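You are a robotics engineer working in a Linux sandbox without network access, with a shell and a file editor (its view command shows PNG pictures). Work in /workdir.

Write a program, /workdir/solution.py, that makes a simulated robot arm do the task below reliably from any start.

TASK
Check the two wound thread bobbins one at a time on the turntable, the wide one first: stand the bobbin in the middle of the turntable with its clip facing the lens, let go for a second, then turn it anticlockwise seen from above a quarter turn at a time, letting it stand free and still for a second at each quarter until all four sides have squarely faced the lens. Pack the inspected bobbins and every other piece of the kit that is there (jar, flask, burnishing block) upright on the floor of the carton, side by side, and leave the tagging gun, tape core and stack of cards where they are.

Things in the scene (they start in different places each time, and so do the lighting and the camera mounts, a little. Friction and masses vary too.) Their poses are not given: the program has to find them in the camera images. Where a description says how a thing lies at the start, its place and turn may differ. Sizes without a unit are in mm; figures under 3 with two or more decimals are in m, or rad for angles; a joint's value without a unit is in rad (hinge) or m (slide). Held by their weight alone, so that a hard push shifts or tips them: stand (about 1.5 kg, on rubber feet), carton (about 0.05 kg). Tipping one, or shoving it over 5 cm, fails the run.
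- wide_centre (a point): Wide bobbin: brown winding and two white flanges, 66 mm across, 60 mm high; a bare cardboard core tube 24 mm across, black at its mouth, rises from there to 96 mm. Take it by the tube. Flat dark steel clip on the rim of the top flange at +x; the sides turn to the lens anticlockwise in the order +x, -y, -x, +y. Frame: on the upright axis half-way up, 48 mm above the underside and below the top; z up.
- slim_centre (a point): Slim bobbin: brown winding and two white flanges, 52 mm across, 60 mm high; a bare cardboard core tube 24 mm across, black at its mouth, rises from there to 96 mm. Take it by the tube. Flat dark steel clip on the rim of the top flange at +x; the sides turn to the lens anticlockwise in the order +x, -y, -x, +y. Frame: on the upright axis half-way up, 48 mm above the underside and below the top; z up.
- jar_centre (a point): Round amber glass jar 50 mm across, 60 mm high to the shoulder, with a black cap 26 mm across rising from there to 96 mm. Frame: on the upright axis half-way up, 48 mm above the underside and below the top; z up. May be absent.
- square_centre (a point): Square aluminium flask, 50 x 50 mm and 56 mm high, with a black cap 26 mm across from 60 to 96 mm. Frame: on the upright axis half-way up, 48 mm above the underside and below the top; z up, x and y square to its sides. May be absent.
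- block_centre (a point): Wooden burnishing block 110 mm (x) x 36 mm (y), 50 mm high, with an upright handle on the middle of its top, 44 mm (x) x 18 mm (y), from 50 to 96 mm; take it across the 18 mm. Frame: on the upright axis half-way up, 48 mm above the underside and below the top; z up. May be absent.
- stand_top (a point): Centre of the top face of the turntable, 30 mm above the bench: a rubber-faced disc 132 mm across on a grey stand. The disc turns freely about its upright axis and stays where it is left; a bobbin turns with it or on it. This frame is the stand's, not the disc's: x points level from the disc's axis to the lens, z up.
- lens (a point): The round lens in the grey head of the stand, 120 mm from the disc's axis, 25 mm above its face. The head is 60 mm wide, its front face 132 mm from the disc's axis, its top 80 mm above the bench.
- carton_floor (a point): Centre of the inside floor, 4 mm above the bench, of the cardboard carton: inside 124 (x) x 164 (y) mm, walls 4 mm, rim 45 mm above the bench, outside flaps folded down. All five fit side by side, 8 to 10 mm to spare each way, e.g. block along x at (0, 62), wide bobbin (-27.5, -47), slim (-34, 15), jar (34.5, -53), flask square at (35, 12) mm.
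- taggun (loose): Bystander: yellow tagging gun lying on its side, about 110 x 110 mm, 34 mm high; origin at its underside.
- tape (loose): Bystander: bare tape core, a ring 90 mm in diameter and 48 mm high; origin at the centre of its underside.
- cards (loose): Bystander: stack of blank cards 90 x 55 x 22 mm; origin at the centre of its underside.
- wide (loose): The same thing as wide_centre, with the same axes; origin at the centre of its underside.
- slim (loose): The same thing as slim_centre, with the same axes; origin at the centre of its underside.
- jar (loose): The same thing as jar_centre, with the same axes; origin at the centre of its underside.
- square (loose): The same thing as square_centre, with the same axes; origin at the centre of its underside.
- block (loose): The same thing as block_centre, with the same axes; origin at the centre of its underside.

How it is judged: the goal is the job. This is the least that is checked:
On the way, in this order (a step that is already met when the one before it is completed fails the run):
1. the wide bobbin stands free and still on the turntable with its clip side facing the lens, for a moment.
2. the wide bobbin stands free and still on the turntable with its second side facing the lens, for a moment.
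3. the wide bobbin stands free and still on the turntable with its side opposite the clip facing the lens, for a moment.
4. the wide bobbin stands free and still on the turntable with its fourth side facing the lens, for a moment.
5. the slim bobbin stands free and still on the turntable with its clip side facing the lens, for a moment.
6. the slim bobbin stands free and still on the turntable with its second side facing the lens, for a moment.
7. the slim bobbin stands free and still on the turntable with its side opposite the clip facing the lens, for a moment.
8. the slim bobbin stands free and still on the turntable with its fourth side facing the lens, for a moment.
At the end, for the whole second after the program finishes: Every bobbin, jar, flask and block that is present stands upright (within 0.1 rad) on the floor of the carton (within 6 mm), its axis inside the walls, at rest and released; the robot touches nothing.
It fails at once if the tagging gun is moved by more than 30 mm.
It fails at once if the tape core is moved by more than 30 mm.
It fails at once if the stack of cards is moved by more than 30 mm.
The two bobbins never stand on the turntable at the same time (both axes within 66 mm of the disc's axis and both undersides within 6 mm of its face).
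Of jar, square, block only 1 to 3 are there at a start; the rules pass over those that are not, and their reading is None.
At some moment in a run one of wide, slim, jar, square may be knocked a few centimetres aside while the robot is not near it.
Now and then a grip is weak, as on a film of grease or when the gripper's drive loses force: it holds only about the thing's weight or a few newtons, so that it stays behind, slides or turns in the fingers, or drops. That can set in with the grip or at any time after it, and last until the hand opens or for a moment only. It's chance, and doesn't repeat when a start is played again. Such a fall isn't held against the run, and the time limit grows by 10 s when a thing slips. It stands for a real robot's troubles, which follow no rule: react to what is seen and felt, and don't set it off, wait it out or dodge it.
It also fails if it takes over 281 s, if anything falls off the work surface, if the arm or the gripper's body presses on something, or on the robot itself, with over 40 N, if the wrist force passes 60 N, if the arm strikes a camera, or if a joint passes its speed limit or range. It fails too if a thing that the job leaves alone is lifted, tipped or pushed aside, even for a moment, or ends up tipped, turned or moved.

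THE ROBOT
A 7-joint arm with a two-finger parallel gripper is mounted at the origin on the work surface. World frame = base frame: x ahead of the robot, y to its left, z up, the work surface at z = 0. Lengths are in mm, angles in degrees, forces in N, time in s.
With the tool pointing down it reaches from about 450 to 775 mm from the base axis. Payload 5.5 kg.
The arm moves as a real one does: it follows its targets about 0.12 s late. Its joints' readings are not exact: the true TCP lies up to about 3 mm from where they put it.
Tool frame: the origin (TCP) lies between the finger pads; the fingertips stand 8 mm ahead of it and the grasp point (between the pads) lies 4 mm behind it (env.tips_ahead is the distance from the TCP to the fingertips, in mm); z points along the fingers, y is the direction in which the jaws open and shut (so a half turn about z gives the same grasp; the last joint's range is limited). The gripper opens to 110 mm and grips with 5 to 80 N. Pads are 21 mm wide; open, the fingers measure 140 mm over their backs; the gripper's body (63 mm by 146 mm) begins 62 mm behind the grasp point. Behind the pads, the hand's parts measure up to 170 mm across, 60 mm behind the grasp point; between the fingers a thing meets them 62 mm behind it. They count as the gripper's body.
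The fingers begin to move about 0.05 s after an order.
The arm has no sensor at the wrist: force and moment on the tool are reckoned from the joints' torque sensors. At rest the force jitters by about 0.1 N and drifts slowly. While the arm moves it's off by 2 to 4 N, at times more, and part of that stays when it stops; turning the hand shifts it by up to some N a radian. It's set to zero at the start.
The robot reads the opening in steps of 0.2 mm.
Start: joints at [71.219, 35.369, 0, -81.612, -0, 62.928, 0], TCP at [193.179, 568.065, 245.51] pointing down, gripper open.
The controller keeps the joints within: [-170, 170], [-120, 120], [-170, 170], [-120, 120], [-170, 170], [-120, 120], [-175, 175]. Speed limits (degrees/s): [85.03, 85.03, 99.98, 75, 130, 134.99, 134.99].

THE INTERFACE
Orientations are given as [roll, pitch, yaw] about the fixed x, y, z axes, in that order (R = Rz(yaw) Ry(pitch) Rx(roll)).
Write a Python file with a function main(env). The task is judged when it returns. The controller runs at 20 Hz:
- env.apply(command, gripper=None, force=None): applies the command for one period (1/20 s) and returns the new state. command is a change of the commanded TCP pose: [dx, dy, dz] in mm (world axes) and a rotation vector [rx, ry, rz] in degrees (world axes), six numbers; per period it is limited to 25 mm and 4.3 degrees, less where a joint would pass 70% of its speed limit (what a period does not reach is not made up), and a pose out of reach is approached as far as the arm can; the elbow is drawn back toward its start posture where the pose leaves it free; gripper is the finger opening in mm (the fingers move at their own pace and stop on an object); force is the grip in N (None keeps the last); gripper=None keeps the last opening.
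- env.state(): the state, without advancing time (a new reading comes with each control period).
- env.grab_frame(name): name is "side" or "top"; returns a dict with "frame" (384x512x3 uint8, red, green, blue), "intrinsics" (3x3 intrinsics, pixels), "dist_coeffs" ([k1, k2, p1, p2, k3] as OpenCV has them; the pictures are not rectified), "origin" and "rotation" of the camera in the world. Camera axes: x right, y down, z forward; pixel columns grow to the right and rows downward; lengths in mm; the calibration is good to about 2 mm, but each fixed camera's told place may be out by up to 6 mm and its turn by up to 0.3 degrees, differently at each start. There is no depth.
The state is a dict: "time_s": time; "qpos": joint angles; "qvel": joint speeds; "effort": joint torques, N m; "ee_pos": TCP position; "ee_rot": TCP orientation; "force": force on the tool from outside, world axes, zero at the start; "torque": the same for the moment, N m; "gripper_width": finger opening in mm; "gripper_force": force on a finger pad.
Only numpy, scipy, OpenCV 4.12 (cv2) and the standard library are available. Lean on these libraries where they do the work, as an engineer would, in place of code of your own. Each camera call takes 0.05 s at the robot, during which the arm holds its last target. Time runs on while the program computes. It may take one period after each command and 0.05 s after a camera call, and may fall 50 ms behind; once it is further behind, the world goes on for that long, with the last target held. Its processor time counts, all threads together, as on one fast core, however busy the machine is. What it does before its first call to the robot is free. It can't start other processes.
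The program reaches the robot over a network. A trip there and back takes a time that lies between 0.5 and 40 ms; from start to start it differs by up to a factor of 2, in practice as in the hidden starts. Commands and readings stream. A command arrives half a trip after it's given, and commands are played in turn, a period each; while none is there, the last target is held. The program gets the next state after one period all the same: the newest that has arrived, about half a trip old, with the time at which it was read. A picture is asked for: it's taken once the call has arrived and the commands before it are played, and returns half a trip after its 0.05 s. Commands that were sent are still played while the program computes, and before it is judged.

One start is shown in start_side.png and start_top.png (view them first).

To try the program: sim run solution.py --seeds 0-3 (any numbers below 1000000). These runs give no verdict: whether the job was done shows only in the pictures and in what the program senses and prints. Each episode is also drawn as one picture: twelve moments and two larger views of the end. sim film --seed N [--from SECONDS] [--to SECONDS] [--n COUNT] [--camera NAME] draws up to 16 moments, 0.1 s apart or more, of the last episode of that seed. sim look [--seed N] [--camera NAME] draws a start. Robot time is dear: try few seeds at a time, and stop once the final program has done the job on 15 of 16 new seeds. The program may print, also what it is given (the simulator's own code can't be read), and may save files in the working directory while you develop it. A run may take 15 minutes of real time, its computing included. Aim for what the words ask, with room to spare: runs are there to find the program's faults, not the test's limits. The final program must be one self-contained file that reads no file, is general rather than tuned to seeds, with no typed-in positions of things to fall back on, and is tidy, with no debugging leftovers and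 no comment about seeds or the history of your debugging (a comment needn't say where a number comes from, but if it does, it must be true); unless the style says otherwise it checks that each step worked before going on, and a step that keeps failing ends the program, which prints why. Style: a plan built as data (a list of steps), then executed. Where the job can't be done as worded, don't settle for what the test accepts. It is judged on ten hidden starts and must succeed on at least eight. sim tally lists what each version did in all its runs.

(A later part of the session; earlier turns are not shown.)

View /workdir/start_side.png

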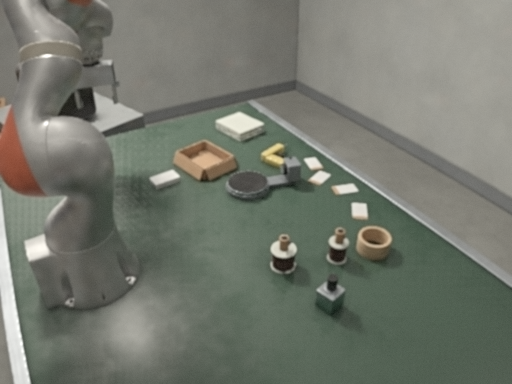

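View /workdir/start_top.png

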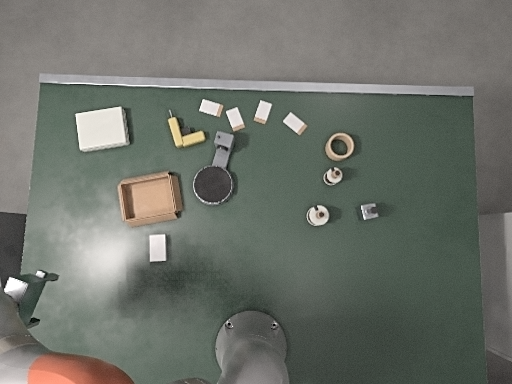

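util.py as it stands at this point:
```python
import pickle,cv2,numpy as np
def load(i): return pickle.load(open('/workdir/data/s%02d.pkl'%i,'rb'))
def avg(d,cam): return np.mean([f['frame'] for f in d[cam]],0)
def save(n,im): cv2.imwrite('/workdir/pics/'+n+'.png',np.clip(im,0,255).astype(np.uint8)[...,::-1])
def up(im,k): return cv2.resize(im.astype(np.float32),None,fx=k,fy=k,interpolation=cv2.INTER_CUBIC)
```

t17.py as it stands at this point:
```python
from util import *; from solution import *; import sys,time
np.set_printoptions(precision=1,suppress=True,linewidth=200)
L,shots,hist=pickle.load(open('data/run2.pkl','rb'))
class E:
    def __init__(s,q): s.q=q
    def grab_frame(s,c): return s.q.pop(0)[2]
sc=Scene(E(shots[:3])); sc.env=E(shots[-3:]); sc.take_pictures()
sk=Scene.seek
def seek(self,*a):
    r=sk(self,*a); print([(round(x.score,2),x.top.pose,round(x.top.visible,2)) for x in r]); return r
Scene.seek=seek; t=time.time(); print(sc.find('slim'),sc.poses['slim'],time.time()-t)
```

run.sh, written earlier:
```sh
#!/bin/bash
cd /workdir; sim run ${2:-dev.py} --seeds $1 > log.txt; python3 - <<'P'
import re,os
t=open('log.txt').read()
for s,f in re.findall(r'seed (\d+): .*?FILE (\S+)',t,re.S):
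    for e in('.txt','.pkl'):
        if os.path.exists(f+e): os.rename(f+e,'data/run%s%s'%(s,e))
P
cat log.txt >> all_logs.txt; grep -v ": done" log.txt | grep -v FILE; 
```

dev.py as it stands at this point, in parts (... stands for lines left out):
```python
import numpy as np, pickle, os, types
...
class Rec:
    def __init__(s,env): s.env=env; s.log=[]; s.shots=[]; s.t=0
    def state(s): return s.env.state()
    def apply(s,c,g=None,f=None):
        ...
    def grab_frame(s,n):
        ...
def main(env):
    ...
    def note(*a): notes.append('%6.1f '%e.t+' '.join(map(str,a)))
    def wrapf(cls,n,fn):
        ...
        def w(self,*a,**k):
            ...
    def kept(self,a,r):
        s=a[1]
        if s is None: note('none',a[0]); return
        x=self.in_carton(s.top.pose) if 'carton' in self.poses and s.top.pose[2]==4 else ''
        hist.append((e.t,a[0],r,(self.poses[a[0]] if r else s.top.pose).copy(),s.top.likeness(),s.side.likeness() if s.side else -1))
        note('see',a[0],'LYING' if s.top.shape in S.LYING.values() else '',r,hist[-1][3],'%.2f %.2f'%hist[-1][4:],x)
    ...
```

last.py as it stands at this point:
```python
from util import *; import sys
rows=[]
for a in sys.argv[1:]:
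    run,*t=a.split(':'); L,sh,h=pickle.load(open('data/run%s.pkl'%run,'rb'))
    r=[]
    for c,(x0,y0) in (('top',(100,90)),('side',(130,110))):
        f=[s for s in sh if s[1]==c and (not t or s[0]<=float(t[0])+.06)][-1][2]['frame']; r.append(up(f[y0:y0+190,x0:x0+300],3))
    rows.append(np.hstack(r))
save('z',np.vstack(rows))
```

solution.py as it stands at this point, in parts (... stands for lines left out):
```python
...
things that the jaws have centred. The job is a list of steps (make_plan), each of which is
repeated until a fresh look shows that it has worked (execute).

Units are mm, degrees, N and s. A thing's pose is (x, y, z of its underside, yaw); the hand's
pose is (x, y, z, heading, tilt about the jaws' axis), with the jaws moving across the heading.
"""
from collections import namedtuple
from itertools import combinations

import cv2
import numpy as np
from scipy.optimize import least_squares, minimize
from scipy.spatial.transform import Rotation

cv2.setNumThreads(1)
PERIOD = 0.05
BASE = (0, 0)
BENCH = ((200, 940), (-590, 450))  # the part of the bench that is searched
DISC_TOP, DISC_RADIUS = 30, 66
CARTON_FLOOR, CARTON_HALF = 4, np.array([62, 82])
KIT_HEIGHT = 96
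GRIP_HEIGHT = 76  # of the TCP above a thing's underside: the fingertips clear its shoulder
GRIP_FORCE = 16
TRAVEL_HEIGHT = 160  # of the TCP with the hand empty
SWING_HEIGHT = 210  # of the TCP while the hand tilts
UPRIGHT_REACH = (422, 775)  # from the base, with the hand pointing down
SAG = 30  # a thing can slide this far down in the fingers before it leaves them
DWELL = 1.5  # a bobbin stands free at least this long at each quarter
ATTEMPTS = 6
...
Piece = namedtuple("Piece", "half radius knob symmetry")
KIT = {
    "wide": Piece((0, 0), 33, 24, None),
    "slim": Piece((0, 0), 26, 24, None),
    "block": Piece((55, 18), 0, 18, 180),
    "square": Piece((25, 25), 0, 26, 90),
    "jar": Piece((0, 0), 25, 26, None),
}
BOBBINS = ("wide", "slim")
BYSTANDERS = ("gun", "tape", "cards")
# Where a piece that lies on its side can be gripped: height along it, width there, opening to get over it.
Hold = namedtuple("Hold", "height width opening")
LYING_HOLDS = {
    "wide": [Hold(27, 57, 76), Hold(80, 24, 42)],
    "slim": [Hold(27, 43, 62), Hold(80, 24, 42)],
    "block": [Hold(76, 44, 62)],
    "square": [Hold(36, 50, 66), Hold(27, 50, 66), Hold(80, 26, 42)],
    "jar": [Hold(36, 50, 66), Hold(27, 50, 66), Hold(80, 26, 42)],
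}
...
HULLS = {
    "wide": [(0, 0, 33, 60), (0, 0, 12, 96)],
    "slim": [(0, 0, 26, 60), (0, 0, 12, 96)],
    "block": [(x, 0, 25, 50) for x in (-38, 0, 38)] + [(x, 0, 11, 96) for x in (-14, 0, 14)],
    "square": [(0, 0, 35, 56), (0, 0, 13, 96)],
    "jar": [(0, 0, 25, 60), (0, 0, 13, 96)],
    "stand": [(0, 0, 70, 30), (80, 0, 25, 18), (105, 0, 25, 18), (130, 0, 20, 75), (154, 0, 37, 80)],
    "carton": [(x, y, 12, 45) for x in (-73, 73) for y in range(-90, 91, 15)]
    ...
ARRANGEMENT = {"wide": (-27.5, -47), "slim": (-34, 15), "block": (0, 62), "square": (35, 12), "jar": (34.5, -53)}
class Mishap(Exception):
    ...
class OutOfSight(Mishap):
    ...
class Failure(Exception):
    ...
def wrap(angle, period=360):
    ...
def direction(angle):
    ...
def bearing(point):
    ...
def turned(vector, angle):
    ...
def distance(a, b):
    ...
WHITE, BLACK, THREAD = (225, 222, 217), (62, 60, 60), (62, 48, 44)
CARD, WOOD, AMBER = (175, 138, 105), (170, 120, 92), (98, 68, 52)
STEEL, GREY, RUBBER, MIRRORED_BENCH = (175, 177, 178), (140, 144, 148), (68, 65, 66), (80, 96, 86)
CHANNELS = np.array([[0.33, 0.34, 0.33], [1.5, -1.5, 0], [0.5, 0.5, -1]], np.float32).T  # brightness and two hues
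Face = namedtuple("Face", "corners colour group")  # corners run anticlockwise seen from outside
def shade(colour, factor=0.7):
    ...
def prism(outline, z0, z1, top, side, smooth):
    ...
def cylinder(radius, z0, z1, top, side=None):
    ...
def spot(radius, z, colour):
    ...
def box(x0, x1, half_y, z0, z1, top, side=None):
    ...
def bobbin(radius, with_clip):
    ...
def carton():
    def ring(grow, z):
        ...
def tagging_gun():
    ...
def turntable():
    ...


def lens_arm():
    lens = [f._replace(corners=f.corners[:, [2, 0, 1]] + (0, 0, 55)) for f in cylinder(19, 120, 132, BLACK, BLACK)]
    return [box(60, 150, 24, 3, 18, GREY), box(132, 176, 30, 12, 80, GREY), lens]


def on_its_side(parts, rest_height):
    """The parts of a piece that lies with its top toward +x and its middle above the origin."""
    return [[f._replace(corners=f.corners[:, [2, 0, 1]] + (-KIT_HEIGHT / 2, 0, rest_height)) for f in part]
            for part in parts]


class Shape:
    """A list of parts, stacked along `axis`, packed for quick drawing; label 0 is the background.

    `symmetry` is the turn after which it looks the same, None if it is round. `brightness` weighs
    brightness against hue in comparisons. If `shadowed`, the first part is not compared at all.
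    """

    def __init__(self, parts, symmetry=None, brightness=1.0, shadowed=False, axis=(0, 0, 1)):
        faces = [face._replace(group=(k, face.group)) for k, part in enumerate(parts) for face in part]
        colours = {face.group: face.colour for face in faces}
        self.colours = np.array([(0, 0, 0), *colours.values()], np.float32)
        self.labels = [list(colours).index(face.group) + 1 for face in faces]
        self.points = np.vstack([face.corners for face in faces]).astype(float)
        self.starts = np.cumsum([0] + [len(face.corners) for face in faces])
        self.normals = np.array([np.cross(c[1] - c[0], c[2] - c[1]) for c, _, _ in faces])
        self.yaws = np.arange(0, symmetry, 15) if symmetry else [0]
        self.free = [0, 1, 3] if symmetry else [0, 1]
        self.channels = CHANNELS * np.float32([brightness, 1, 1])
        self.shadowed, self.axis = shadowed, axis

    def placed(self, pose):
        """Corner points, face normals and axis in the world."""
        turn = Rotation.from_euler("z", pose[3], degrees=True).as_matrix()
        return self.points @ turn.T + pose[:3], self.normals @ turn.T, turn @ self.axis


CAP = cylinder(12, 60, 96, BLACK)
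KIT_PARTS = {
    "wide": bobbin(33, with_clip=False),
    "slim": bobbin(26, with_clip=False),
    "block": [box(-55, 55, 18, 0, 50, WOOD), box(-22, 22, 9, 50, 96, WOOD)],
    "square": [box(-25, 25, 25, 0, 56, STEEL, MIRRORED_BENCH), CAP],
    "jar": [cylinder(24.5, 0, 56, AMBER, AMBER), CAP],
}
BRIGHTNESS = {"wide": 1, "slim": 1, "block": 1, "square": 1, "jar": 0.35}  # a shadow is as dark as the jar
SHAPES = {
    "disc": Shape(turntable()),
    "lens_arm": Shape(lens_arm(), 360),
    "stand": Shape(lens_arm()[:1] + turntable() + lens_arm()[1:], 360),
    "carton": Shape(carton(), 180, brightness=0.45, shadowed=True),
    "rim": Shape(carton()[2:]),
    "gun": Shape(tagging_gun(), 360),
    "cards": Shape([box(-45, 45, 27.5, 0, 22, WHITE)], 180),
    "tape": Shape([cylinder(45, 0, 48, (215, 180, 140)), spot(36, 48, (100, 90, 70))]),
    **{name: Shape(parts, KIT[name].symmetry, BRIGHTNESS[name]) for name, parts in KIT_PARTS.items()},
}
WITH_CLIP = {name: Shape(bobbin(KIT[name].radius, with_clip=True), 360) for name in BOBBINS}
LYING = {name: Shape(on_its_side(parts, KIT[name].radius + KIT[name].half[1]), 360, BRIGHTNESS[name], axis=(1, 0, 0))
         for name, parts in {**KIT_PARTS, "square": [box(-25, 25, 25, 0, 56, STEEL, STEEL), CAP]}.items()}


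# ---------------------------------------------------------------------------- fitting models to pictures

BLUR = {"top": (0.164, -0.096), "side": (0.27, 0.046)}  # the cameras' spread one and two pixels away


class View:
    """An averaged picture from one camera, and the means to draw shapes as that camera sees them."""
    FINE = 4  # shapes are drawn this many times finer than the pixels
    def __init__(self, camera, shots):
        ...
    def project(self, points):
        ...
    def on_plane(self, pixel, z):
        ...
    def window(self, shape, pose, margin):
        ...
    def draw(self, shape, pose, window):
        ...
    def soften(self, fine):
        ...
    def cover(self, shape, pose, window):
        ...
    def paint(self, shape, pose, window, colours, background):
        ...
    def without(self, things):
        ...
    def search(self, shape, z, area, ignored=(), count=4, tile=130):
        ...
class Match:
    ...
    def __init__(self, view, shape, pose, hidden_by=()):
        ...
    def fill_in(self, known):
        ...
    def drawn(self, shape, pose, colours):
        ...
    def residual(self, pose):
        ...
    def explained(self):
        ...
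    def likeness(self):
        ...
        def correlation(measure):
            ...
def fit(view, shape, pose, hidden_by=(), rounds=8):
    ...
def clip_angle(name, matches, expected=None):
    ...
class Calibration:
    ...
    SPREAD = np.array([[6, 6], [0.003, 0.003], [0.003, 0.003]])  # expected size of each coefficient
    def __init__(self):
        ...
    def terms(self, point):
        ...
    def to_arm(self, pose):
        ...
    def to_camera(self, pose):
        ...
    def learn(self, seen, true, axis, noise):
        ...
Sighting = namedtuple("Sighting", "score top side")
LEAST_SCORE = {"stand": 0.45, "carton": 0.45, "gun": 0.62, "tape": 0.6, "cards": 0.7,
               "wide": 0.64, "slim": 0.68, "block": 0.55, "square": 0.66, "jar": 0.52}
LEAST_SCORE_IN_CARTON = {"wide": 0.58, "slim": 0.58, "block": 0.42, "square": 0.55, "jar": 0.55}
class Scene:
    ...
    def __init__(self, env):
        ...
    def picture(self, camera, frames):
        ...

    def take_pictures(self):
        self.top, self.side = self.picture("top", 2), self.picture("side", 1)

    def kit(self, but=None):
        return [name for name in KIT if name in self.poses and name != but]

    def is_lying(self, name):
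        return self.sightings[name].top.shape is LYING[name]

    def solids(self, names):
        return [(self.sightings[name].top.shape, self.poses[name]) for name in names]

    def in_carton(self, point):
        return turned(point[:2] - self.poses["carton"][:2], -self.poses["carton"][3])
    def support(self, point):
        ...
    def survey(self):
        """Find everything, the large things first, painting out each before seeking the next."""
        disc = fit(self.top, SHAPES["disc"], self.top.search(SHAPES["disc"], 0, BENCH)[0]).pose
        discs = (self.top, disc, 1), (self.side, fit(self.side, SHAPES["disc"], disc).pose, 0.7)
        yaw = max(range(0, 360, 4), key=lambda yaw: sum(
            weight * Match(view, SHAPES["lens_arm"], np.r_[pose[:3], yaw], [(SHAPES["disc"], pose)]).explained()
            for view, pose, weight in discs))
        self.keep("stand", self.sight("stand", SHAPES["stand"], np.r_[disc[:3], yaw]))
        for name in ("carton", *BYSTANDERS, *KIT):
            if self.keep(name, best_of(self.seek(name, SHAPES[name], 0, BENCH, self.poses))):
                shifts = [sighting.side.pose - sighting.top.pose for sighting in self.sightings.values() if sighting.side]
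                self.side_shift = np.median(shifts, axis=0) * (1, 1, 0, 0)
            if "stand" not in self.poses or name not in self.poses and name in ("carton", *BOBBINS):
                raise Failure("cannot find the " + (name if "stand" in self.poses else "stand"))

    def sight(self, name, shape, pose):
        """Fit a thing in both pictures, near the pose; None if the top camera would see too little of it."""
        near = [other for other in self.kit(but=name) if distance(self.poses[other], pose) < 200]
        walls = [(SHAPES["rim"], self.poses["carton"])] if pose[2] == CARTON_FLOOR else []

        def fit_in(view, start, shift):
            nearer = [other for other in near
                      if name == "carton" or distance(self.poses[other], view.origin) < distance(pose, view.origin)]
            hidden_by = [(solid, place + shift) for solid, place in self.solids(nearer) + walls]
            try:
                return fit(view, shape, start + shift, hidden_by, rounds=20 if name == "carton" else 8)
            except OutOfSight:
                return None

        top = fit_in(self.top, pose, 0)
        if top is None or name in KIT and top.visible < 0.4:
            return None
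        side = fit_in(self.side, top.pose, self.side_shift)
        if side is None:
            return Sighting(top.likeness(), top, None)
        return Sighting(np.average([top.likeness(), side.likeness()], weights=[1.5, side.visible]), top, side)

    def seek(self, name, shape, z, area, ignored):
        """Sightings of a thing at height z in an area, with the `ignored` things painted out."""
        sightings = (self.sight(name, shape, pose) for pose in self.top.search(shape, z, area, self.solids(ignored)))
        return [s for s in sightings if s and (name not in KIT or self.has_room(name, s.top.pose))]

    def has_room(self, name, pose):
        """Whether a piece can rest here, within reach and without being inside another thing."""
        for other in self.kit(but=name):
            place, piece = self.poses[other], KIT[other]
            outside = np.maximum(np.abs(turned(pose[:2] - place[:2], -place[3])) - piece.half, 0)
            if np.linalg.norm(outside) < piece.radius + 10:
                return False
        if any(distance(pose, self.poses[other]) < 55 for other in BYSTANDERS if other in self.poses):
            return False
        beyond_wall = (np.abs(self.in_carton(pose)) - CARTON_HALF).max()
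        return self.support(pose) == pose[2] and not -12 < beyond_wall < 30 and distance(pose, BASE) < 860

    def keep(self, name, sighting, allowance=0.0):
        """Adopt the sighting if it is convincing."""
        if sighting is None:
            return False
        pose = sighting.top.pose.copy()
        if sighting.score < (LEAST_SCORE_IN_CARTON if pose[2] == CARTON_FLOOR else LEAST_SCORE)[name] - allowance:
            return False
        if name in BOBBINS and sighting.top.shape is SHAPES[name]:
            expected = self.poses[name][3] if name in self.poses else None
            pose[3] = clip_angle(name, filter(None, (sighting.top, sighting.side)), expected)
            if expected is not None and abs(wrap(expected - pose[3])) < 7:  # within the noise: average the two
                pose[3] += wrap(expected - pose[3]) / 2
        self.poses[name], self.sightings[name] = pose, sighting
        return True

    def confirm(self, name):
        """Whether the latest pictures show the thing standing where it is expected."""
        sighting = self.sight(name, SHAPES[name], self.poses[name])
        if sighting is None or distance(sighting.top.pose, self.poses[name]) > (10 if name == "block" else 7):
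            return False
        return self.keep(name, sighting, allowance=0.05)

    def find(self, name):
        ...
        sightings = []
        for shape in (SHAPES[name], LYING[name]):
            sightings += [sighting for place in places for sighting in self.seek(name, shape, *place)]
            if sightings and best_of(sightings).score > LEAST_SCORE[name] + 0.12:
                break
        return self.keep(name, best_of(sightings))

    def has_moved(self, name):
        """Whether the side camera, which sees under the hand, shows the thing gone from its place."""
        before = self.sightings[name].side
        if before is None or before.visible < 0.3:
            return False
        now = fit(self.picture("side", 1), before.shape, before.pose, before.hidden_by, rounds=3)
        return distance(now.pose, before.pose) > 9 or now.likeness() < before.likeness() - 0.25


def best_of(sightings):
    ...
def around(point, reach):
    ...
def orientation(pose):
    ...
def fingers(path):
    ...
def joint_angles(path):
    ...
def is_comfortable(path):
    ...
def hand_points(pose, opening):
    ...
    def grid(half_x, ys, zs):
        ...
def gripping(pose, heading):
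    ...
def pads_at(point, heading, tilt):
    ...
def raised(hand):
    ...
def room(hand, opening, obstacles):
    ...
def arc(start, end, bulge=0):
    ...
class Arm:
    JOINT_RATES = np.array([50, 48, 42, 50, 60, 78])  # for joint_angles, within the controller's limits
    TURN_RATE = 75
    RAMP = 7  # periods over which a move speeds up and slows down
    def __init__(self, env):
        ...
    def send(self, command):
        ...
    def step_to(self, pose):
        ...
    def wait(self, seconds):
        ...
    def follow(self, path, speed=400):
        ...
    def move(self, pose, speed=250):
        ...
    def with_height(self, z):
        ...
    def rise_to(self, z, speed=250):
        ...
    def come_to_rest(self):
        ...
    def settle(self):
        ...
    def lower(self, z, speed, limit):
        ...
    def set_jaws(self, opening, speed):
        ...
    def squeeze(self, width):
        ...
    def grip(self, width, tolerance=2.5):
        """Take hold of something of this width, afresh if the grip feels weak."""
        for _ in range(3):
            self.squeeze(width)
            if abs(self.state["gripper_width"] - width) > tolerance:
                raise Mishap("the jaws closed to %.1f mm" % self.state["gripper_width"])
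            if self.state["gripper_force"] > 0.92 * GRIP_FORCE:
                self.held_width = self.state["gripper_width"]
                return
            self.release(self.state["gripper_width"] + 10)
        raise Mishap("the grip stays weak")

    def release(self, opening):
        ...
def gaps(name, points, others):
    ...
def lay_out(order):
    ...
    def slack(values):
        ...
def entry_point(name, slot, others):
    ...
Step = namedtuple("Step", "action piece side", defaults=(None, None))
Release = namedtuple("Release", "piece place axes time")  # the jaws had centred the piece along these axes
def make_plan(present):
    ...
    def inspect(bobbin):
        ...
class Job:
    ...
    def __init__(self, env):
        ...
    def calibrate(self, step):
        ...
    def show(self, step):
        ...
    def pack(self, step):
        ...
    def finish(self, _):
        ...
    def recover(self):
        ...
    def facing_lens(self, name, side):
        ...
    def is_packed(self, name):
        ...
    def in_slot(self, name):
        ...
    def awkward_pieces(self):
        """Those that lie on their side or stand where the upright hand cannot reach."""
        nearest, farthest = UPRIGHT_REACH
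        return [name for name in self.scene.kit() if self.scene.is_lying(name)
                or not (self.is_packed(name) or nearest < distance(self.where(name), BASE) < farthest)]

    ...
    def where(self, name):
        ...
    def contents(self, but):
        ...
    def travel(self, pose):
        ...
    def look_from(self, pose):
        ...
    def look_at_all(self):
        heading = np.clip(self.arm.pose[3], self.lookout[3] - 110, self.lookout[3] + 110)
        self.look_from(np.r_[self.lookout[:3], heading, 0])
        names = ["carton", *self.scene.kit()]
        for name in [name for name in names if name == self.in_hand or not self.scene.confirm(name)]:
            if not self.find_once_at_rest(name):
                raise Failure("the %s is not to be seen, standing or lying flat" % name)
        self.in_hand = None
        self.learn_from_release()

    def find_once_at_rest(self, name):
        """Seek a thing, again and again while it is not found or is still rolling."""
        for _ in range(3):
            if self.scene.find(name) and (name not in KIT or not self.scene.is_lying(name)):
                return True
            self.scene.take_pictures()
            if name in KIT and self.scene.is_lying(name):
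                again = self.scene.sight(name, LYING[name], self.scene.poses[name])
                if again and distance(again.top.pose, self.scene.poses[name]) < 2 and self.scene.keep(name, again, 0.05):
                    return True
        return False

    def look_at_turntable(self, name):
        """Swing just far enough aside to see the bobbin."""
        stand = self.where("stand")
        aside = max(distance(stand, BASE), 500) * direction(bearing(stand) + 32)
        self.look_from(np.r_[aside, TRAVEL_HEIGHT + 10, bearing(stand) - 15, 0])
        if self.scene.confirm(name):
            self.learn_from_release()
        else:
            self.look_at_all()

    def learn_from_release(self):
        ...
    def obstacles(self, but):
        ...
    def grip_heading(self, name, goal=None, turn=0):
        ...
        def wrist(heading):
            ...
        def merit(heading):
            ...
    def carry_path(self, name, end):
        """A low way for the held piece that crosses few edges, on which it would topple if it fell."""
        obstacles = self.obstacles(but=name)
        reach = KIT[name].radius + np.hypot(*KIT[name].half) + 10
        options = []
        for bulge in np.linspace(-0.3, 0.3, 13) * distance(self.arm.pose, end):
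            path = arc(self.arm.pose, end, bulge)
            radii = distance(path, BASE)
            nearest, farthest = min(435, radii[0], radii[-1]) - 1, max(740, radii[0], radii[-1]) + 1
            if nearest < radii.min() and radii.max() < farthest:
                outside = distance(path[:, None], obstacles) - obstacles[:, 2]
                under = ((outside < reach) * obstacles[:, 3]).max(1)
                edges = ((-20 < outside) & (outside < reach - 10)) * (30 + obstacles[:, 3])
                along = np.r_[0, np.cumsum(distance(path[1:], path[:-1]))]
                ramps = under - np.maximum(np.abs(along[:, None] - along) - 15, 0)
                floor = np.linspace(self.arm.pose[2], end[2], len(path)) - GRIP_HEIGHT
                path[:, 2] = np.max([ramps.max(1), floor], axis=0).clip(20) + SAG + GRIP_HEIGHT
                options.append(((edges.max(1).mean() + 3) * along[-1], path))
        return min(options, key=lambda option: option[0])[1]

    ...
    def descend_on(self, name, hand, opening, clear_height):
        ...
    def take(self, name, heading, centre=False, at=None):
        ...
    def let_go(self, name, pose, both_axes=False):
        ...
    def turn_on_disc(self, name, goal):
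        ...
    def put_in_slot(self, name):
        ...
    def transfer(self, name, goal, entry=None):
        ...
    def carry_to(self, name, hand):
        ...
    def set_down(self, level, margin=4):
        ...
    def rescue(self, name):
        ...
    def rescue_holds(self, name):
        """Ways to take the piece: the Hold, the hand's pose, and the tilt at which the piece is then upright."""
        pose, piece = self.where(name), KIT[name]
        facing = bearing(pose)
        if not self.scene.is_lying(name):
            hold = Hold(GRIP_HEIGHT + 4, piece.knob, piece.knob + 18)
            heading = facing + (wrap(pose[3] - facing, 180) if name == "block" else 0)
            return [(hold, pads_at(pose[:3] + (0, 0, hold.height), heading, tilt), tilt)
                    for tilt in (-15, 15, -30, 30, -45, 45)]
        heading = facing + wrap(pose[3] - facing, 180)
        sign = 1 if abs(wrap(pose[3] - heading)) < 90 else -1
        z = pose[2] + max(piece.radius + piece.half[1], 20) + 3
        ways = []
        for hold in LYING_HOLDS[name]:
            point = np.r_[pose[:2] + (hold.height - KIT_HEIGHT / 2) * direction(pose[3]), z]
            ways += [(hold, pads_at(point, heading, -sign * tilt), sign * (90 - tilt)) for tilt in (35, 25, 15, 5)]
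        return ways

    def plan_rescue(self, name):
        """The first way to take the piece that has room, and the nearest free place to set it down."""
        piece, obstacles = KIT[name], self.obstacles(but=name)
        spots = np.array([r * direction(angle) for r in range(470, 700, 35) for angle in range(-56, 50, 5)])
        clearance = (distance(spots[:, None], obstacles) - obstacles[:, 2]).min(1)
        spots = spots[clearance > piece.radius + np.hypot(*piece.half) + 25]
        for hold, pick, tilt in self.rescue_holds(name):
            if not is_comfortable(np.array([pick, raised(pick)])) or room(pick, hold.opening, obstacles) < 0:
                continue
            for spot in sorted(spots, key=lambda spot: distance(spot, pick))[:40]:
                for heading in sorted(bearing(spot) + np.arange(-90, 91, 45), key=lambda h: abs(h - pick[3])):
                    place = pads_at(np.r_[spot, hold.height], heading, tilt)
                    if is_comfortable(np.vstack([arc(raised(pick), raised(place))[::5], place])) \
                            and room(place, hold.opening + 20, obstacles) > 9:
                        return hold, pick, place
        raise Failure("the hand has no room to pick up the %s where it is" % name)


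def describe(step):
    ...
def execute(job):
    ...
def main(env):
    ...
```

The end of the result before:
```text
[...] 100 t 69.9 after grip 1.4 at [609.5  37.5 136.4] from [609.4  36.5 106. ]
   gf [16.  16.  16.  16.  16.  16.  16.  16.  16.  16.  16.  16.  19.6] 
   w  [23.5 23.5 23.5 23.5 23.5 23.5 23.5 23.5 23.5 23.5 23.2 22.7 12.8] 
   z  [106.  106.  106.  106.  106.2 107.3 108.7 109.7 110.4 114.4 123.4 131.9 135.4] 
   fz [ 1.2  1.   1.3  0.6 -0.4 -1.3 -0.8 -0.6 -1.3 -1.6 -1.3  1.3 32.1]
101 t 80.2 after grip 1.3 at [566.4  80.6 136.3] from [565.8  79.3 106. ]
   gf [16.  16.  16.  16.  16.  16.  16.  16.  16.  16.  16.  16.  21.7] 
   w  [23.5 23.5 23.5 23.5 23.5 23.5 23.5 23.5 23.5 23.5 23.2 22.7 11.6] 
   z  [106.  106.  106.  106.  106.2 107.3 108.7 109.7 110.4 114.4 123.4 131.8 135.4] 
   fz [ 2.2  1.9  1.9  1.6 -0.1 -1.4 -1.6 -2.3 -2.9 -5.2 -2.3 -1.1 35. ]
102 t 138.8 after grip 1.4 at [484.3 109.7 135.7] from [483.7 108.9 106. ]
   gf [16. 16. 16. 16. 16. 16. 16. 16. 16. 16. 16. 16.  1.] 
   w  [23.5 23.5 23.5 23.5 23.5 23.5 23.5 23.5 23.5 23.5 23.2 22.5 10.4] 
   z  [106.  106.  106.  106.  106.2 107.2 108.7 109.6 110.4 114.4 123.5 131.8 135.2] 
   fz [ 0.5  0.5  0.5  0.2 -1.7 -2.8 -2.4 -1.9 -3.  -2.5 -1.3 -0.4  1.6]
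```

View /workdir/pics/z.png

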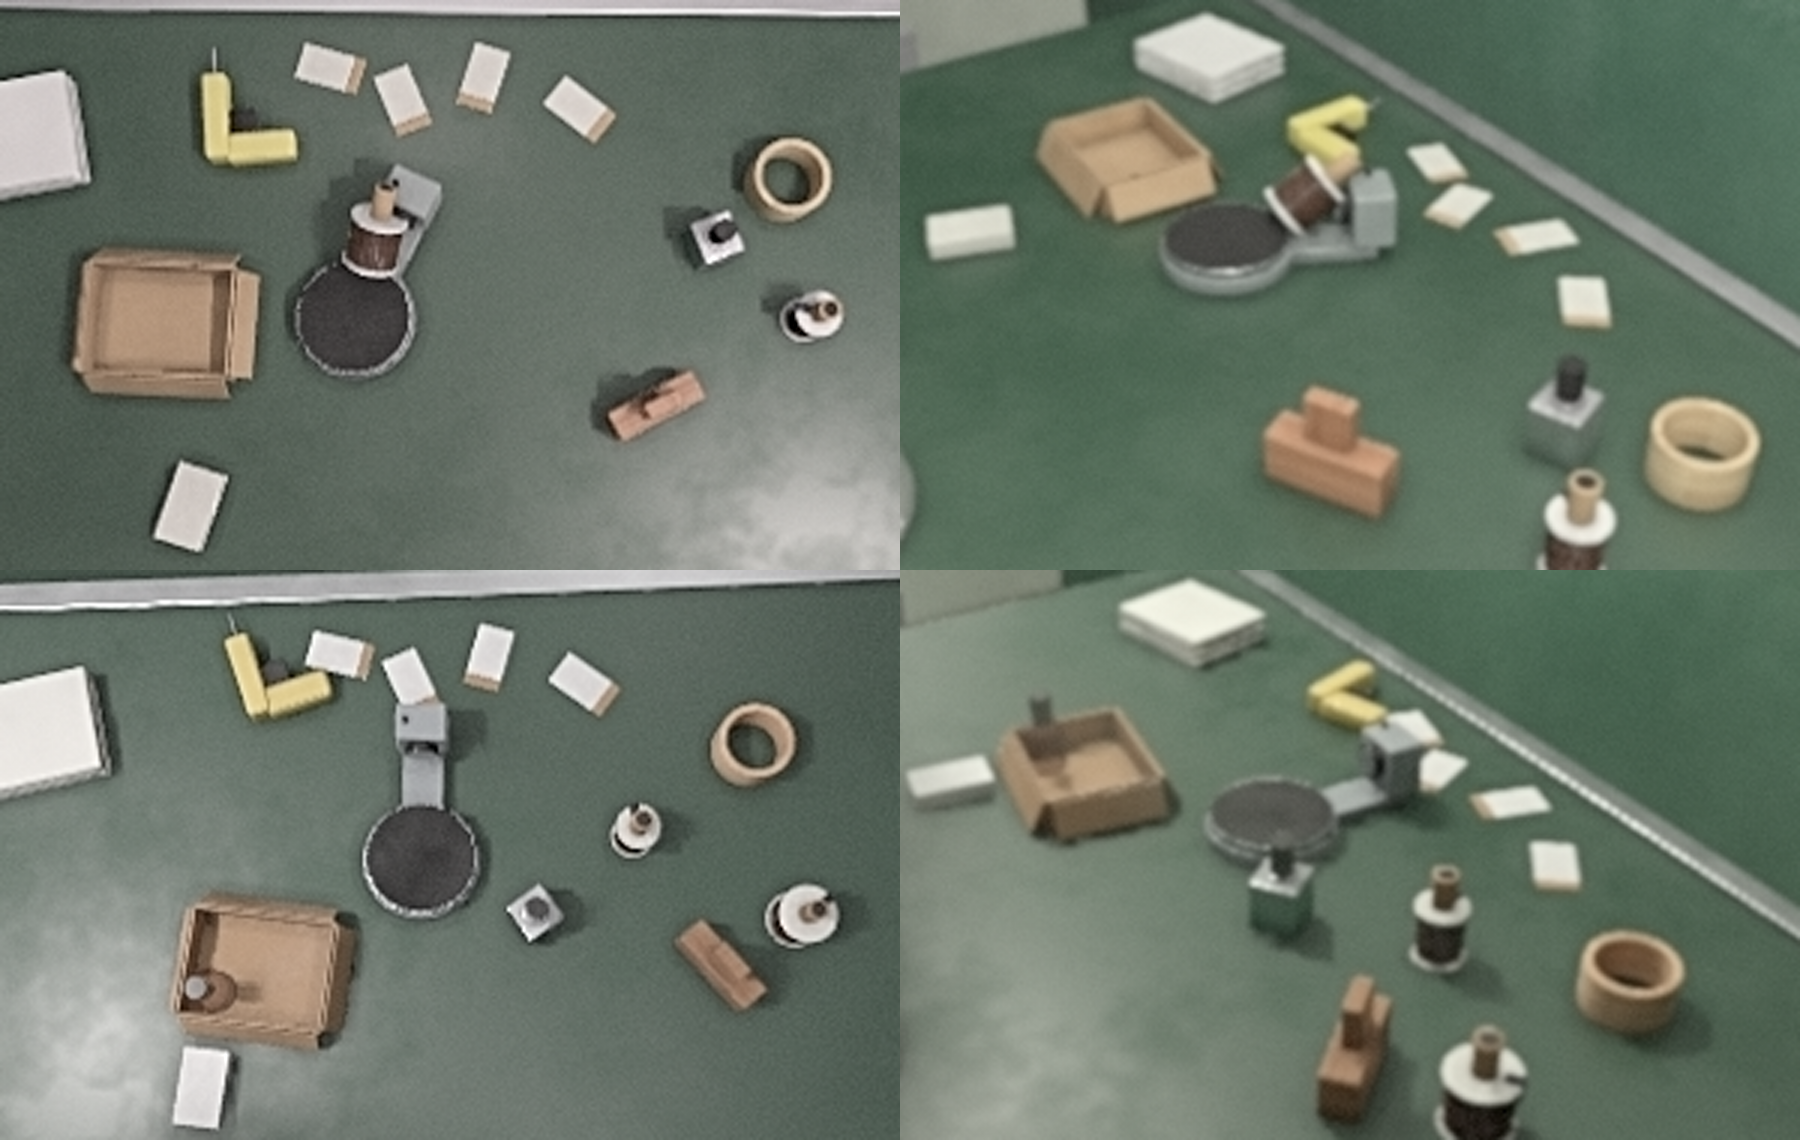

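```bash
cd /workdir; sim film --seed 104 --from 33.2 --to 36.2 --n 16 --camera side; python3 - <<'E'
from util import *
for run in [1,3,4,5,6,7,8,9,10,11,12]+list(range(100,108)):
    L,sh,h=pickle.load(open('data/run%d.pkl'%run,'rb')); last={}; o=[]
    for t,n,ok,p,*_ in h:
        if not ok: continue
        if n in last and p[2]==0==last[n][1][2] and np.hypot(*(p-last[n][1])[:2])>18: o.append('%s %.0f-%.0fs %.0fmm'%(n,last[n][0],t,np.hypot(*(p-last[n][1])[:2])))
        last[n]=t,p
    print(run,o)
E
```

View /workdir/pics/part_1_104.png

```text
picture: /workdir/pics/part_1_104.png
1 ['carton 24-39s 42mm', 'jar 24-39s 381mm']
3 ['square 23-85s 45mm']
4 []
5 ['square 44-99s 39mm']
6 ['wide 0-23s 61mm']
7 ['slim 22-41s 55mm']
8 ['jar 0-24s 69mm']
9 ['square 23-76s 66mm']
10 ['slim 0-22s 43mm']
11 ['jar 23-32s 50mm']
12 ['slim 0-23s 74mm']
100 ['square 0-23s 34mm']
101 []
102 ['slim 0-23s 44mm']
103 ['slim 22-43s 40mm']
104 []
105 ['slim 23-43s 46mm']
106 []
107 ['slim 43-98s 41mm']
```

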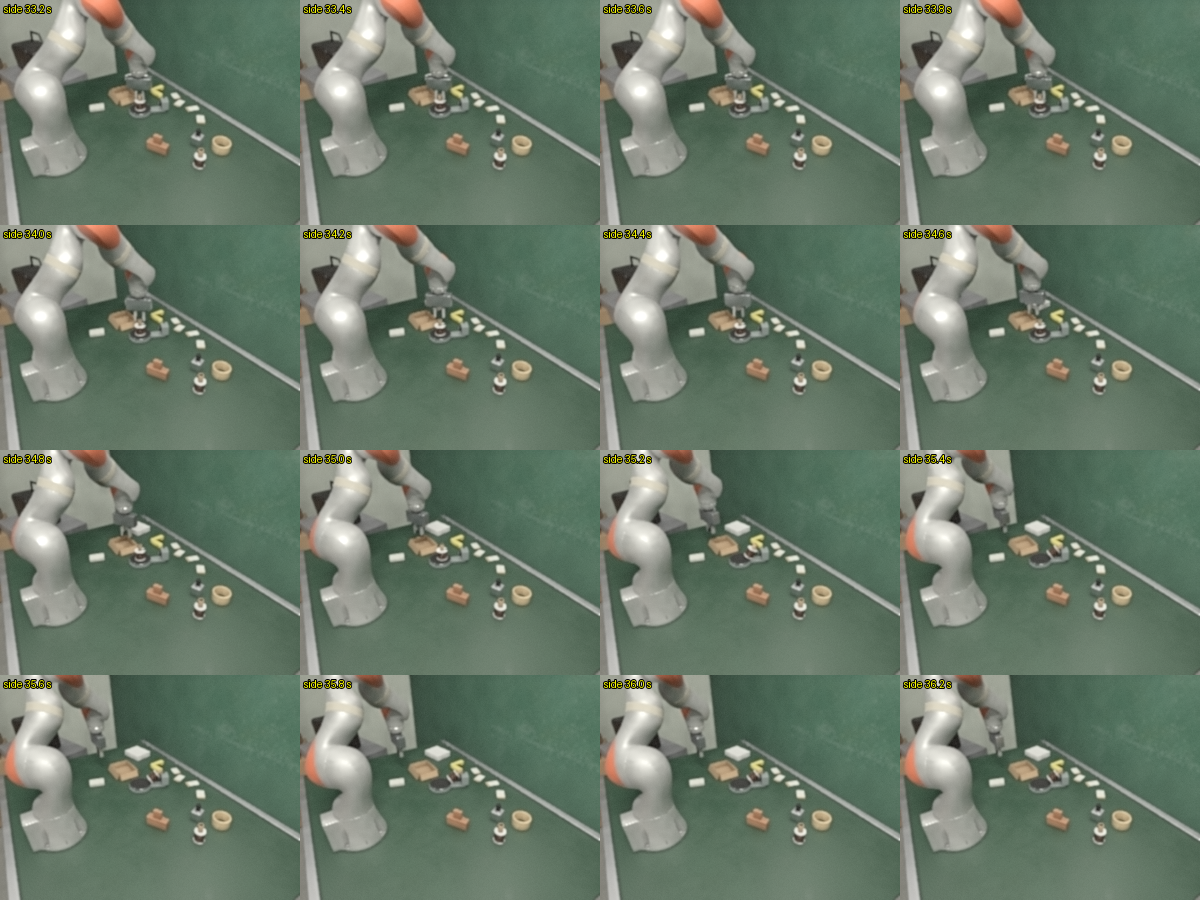

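```bash
cd /workdir; python3 - <<'E'
s=open('solution.py').read()
def rep(a,b):
    global s
    assert s.count(a)>=1,a
    s=s.replace(a,b)
def between(a,b,new):
    global s
    i=s.index(a); j=s.index(b,i); s=s[:i]+new+s[j:]
between("def on_its_side(","class Shape:","")
between("LYING = {name","# ---------------------------------------------------------------------------- fitting",'''

@cache
def fallen_shape(name, lean):
    """A piece whose top leans toward +x by this angle. The z of its pose is that of its middle."""
    parts = [box(-25, 25, 25, 0, 56, STEEL, STEEL), CAP] if name == "square" else KIT_PARTS[name]
    turn = Rotation.from_euler("zy", [90, lean], degrees=True)
    parts = [[f._replace(corners=turn.apply(f.corners - (0, 0, KIT_HEIGHT / 2))) for f in part] for part in parts]
    return Shape(parts, 360, BRIGHTNESS[name], lean=lean)


''')
rep("from itertools import combinations\n","from functools import cache\n")
rep("shadowed=False, axis=(0, 0, 1)):","shadowed=False, lean=0):")
rep("self.shadowed, self.axis = shadowed, axis","self.shadowed, self.lean = shadowed, lean")
rep('''"""A list of parts, stacked along `axis`, packed for quick drawing; label 0 is the background.''','''"""A list of parts, from bottom to top, packed for quick drawing; label 0 is the background.''')
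rep('''        return self.points @ turn.T + pose[:3], self.normals @ turn.T, turn @ self.axis''','''        upward, forward = direction(self.lean)
        return self.points @ turn.T + pose[:3], self.normals @ turn.T, turn @ (forward, 0, upward)''')
rep('''    def is_lying(self, name):
        return self.sightings[name].top.shape is LYING[name]
''','''    def shape(self, name):
        return self.sightings[name].top.shape

    def has_fallen(self, name):
        return self.shape(name).lean > 0
''')
s=s.replace("is_lying(","has_fallen(")
rep("[(self.sightings[name].top.shape, self.poses[name]) for name in names]","[(self.shape(name), self.poses[name]) for name in names]")
rep('''        self.keep("stand", self.sight("stand", SHAPES["stand"], np.r_[disc[:3], yaw]))
''','''        if not self.keep("stand", self.sight("stand", SHAPES["stand"], np.r_[disc[:3], yaw])):
            raise Failure("cannot find the stand")
''')
between('''                shifts = [sighting.side''',"    def sight(self",'''                shifts = [s.side.pose - s.top.pose for s in self.sightings.values() if s.side]
                self.side_shift = np.median(shifts, axis=0) * (1, 1, 0, 0)
            elif name in ("carton", *BOBBINS):
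                raise Failure("cannot find the " + name)

''')
rep('''    def has_room(self, name, pose):
        """Whether a piece can rest here, within reach and without being inside another thing."""
''','''    def seek_fallen(self, name):
        """Sightings of a piece that lies on the bench, or lies or leans on the stand or the carton."""
        searches = [(90, BENCH, [other for other in self.poses if other != name])]
        searches += [(lean, around(self.poses[thing], 130), self.kit(but=name))
                     for thing in ("stand", "carton") for lean in (90, 60, 35)]
        rough = [fit(self.top, fallen_shape(name, lean), pose, rounds=3) for lean, area, ignored in searches
                 for pose in self.top.search(fallen_shape(name, lean), 45, area, self.solids(ignored), count=2)]
        sightings = []
        for match in sorted(rough, key=lambda match: -match.likeness())[:2]:
            for shape in (fallen_shape(name, lean) for lean in range(90, 19, -10)):
                pose = fit(self.top, shape, match.pose).pose
                pixel = self.top.project(pose[:3])[0]
                heights = np.arange(0, 66, 3) - shape.points[:, 2].min()
                in_line = [np.r_[self.top.on_plane(pixel, z), pose[3]] for z in heights]
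                with suppress(OutOfSight):
                    pose = max(in_line, key=lambda pose: Match(self.side, shape, pose + self.side_shift).likeness())
                    sightings.append(self.sight(name, shape, pose))
        return [s for s in sightings if s and self.is_clear(name, s.top.pose)]

    def is_clear(self, name, pose):
        """Whether a piece at this pose would be within reach and not inside another loose thing."""
''')
between('''        if any(distance(pose, self.poses[other]) < 55''',"    def keep(self",'''        bystanders = [self.poses[other] for other in BYSTANDERS if other in self.poses]
        return all(distance(pose, place) > 55 for place in bystanders) and distance(pose, BASE) < 860

    def can_stand(self, name, pose):
        beyond_wall = (np.abs(self.in_carton(pose)) - CARTON_HALF).max()
        return self.is_clear(name, pose) and self.support(pose) == pose[2] and not -12 < beyond_wall < 30

''')
rep("self.has_room(name, s.top.pose)","self.can_stand(name, s.top.pose)")
rep("from functools import cache\n","from contextlib import suppress\nfrom functools import cache\n")
between("    def confirm(self","    def has_moved(",'''    def as_expected(self, name, sighting):
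        """Whether the sighting shows the thing standing where it was last seen or put."""
        return sighting is not None and not sighting.top.shape.lean \\
            and distance(sighting.top.pose, self.poses[name]) < (10 if name == "block" else 7)

    def confirm(self, name):
        """Whether the latest pictures show the thing standing where it is expected."""
        sighting, last = self.sight(name, SHAPES[name], self.poses[name]), self.sightings[name]
        if not self.as_expected(name, sighting):
            return False
        unchanged = distance(sighting.top.pose, last.top.pose) < 3 and sighting.score > last.score - 0.08
        return self.keep(name, sighting, allowance=0.25 if unchanged else 0.05)

    def find(self, name):
        """Seek a thing afresh in the latest pictures, a piece standing or fallen; return whether it was found."""
        others = self.kit(but=name)
        if name not in KIT:
            return self.keep(name, best_of(self.seek(name, SHAPES[name], 0, around(self.poses[name], 65), others)))
        places = [(0, BENCH, [other for other in self.poses if other != name]),
                  (DISC_TOP, around(self.poses["stand"], 60), others),
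                  (CARTON_FLOOR, around(self.poses["carton"], 65), others)]
        sightings = [sighting for place in places for sighting in self.seek(name, SHAPES[name], *place)]
        best = best_of(sightings)
        if best is None or best.score < LEAST_SCORE[name] + 0.12:
            fallen = best_of(self.seek_fallen(name))
            if fallen and fallen.score > (best.score + 0.08 if best else 0) and self.keep(name, fallen):
                return True
        return self.keep(name, best, allowance=0.2 * self.as_expected(name, best))

''')
between("        for _ in range(3):\n            if self.scene.find(name)","    def look_at_turntable",'''        scene = self.scene
        for _ in range(3):
            found = scene.find(name)
            if found and not scene.has_fallen(name):
                return True
            scene.take_pictures()
            again = found and scene.sight(name, scene.shape(name), scene.poses[name])
            if again and distance(again.top.pose, scene.poses[name]) < 2 and scene.keep(name, again, 0.05):
                return True
        return False

''')
rep('"the %s is not to be seen, standing or lying flat"','"the %s is nowhere to be seen within reach"')
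rep('''                lying = name in KIT and self.scene.has_fallen(name)
                for x, y, radius, top in [(0, 0, 62, 66)] if lying else HULLS[name]:''','''                for x, y, radius, top in [(0, 0, 62, 50)] if self.scene.has_fallen(name) else HULLS[name]:''')
between('''        heading = facing + wrap(pose[3] - facing, 180)
        sign''',"    def plan_rescue(",'''        heading = facing + wrap(pose[3] - facing, 180)
        sign = 1 if abs(wrap(pose[3] - heading)) < 90 else -1
        shape = self.scene.shape(name)
        axis = shape.placed(pose)[2]
        ways = []
        for hold in FALLEN_HOLDS[name][::1 if shape.lean > 65 else -1]:
            point = pose[:3] + (hold.height - KIT_HEIGHT / 2) * axis + (0, 0, 2)
            for angle in (20, 35) * (hold.height > 60) + (55, 65, 75, 85):  # between the hand and the piece
                if abs(angle - shape.lean) <= 35:
                    ways.append((hold, pads_at(point, heading, sign * (angle - shape.lean)), sign * angle))
        return ways

''')
rep('''        pose, piece = self.where(name), KIT[name]
        facing = bearing(pose)''','''        pose, piece = self.where(name), KIT[name]
        facing = bearing(pose)''')
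rep("LYING_HOLDS","FALLEN_HOLDS")
rep("# Where a piece that lies on its side can be gripped","# Where a fallen piece can be gripped")
rep('"""Those that lie on their side or stand','"""Those that have fallen over or stand')
rep(".clip(20) + SAG + GRIP_HEIGHT",".clip(20) + SAG + 8 + GRIP_HEIGHT")
open('solution.py','w').write(s)
d=open('dev.py').read().replace("'LYING' if s.top.shape in S.LYING.values() else ''","'LYING%d'%s.top.shape.lean if s.top.shape.lean else ''"); open('dev.py','w').write(d)
E
cat > t17.py <<'E'
from util import *; from solution import *; import sys,time
np.set_printoptions(precision=1,suppress=True,linewidth=200)
class E:
    def __init__(s,q): s.q=q
    def grab_frame(s,c): return s.q.pop(0)[2]
tiles=[]
for a in sys.argv[1:]:
    run,t,name=a.split(':'); t=float(t)
    L,shots,hist=pickle.load(open('data/run%s.pkl'%run,'rb'))
    sc=Scene(E(shots[:3])); sc.env=E([s for s in shots if abs(s[0]-t)<.06][:3]); sc.take_pictures()
    for h in hist:
        if h[0]<=t+.06 and h[2] and h[1]!=name and h[3][2] in(0,4,30): sc.poses[h[1]]=h[3]
    if run=='106': sc.poses[name]=np.array([415,320,4,0.])
    t0=time.time(); r=sc.find(name); s=sc.sightings[name]; print(a,r,sc.poses[name],sc.shape(name).lean,round(s.score,2),'%.1fs'%(time.time()-t0))
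    tiles.append(np.vstack([cv2.resize(np.float32(x),(240,240),interpolation=cv2.INTER_CUBIC) for m in(s.top,s.side) for x in(m.patch,m.view.paint(m.shape,m.pose,m.window,m.colours,m.background))]))
    if sc.has_fallen(name):
        j=Job.__new__(Job); j.scene=sc; j.calibration=Calibration(); t0=time.time()
        try: print('   ',j.plan_rescue(name),'%.1fs'%(time.time()-t0))
        except Failure as f: print('   ',f)
save('z',np.hstack(tiles))
E
OMP_NUM_THREADS=1 OPENBLAS_NUM_THREADS=1 python3 t17.py 104:37.2:wide 2:51.3:slim 2:131.9:jar 106:43.5:jar 0:96.1:block 0:151.2:slim
```

View /workdir/pics/z.png

```text
104:37.2:wide True [618.  103.3  70.6 344.1] 60 0.77 6.7s
    (Hold(height=27, width=57, opening=76), array([600.2, 108.4,  58.1, -15.9,  -5. ]), array([577.3,  -7.8,  24.7,  44. ,  55. ])) 0.0s
2:51.3:slim True [ 368.4 -575.5   26.   301.3] 90 0.86 6.9s
    (Hold(height=27, width=43, opening=62), array([ 356.6, -556.1,   24.4,  -58.7,  -25. ]), array([ 364.2, -535.4,   25.3,  -11. ,   65. ])) 0.0s
2:131.9:jar True [ 261.9 -375.1   24.5  195.2] 90 0.75 5.9s
    (Hold(height=36, width=50, opening=66), array([ 275.7, -371.4,   23.2,   15.2,   35. ]), array([ 292.5, -364.9,   33.7,   -6. ,  -55. ])) 0.0s
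106:43.5:jar True [501.9 191.8  39.4  -7.4] 70 0.6 5.4s
    (Hold(height=80, width=26, opening=42), array([529.4, 188.2,  49.1,  -7.4, -35. ]), array([578.8, 197.6,  76.7, -26. ,  35. ])) 0.0s
0:96.1:block True [643.7  91.5   0.  161.7] 0 0.62 7.1s
0:151.2:slim False [ 417.7 -126.8    0.    66.3] 0 0.88 6.7s
```

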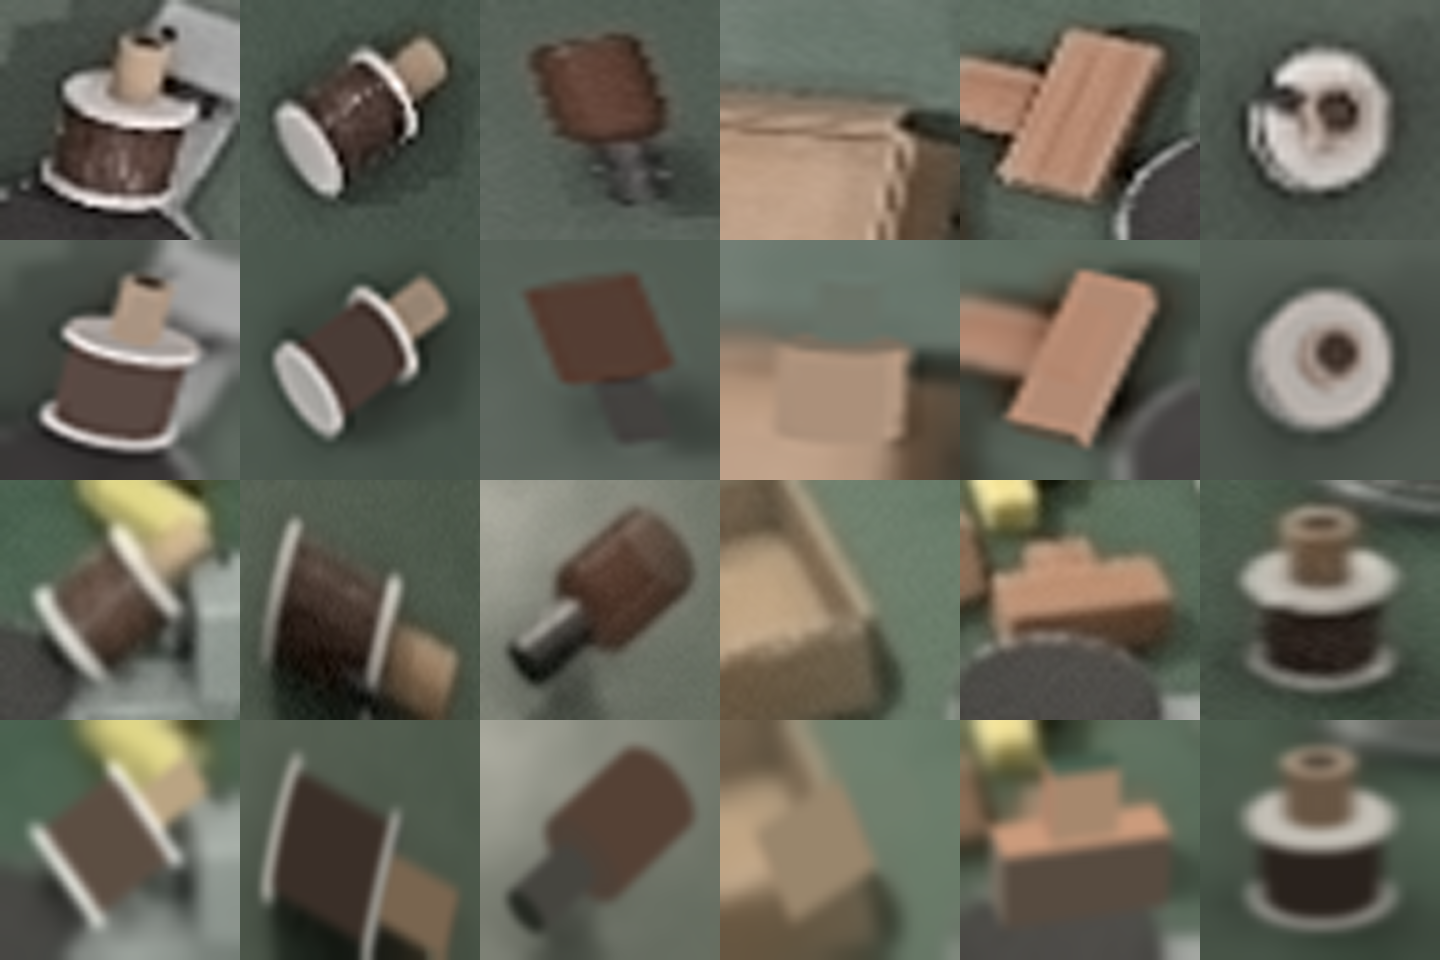

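```bash
cd /workdir; python3 - <<'E'
s=open('solution.py').read()
def rep(a,b):
    global s
    assert s.count(a)>=1,a
    s=s.replace(a,b)
def between(a,b,new):
    global s
    i=s.index(a); j=s.index(b,i); s=s[:i]+new+s[j:]
between('''        best = best_of(sightings)
        if best is None or best.score''',"    def has_moved(",'''        best = best_of(sightings)
        if not slipped and self.as_expected(name, best) and self.keep(name, best, allowance=0.2):
            return True
        if best is None or best.score < max(LEAST_SCORE[name] + 0.12, 0.7):
            sightings += self.seek_fallen(name)
        return self.keep(name, best_of(sightings))

''')
rep("    def find(self, name):","    def find(self, name, slipped):")
rep("found = scene.find(name)","found = scene.find(name, slipped=name == self.in_hand)")
rep('''        sightings = []
        for match in sorted(rough''','''        rough = [match for match in rough if 0.6 < match.gain / self.sightings[name].top.gain < 1.45]
        sightings = []
        for match in sorted(rough''')
open('solution.py','w').write(s)
E
sed -i 's/r=sc.find(name)/r=sc.find(name,True)/' t17.py
OMP_NUM_THREADS=1 OPENBLAS_NUM_THREADS=1 python3 t17.py 104:37.2:wide 2:51.3:slim 2:131.9:jar 106:43.5:jar 0:96.1:block 0:151.2:slim; ./run.sh 104 ;  grep -E "LYING|False \[.*\] [-0-9]|rescue|##|none" data/run104.txt; ./run.sh 106;  grep -E "LYING|False \[.*\] [-0-9]|rescue|finish|none" data/run106.txt
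```

```text
104:37.2:wide True [618.  103.3  70.6 344.1] 60 0.77 7.0s
    (Hold(height=27, width=57, opening=76), array([600.2, 108.4,  58.1, -15.9,  -5. ]), array([577.3,  -7.8,  24.7,  44. ,  55. ])) 0.0s
2:51.3:slim True [ 368.4 -575.5   26.   301.3] 90 0.86 6.9s
    (Hold(height=27, width=43, opening=62), array([ 356.6, -556.1,   24.4,  -58.7,  -25. ]), array([ 364.2, -535.4,   25.3,  -11. ,   65. ])) 0.0s
2:131.9:jar True [ 261.9 -375.1   24.5  195.2] 90 0.75 5.8s
    (Hold(height=36, width=50, opening=66), array([ 275.7, -371.4,   23.2,   15.2,   35. ]), array([ 292.5, -364.9,   33.7,   -6. ,  -55. ])) 0.0s
106:43.5:jar False [415. 320.   4.   0.] 0 0.79 5.7s
0:96.1:block True [653.  116.   26.1  72.8] 80 0.69 8.4s
    the hand has no room to pick up the block where it is
0:151.2:slim False [ 417.7 -126.8    0.    66.3] 0 0.88 6.3s
seed 104: ran (218.51 s, 20.32 s of it while the program computed)
  peaks (forces smoothed over 0.04 s; joint_speed as a share of its limit): {'wrist_N': 21.51, 'joint_speed': 0.7}
  printed:
     38.2 s  show wide, side 1: the cameras do not show it done
     64.7 s  show wide, side 1: the wide had fallen over or was out of reach
seed 104 drawn, picture: /workdir/pics/film_78_104.png
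1 run
   0.0 none jar
  22.8 ##  22.8 s  calibrate wide: done
  38.2 see wide LYING60 True [618.  103.3  70.6 343.7] 0.73 0.83 
  38.2 see wide LYING60 True [618.  103.3  70.6 343.6] 0.73 0.83 
  38.2 ##  38.2 s  show wide, side 1: the cameras do not show it done
  38.2 rescue Hold(height=27, width=57, opening=76) [606.9 104.6  58.1 -16.4  -5. ] [577.3  -7.8  24.7  44.   55. ]
  64.7 ##  64.7 s  show wide, side 1: the wide had fallen over or was out of reach
  78.0 ##  78.0 s  show wide, side 1: done
  88.0 ##  88.0 s  show wide, side 2: done
  96.9 ##  96.9 s  show wide, side 3: done
 106.0 ## 106.0 s  show wide, side 4: done
 119.4 ## 119.4 s  pack wide: done
 137.3 ## 137.3 s  pack block: done
 151.5 ## 151.5 s  show slim, side 1: done
 160.5 ## 160.5 s  show slim, side 2: done
 169.5 ## 169.5 s  show slim, side 3: done
 178.5 ## 178.5 s  show slim, side 4: done
 193.7 ## 193.7 s  pack slim: done
 215.8 ## 215.8 s  pack square: done
 216.6 ## 216.6 s  finish: done
seed 106: ran (195.23 s, 13.06 s of it while the program computed)
  peaks (forces smoothed over 0.04 s; joint_speed as a share of its limit): {'wrist_N': 30.91, 'joint_speed': 0.55}
  printed:
seed 106 drawn, picture: /workdir/pics/film_79_106.png
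1 run
 193.3 ## 193.3 s  finish: done
```

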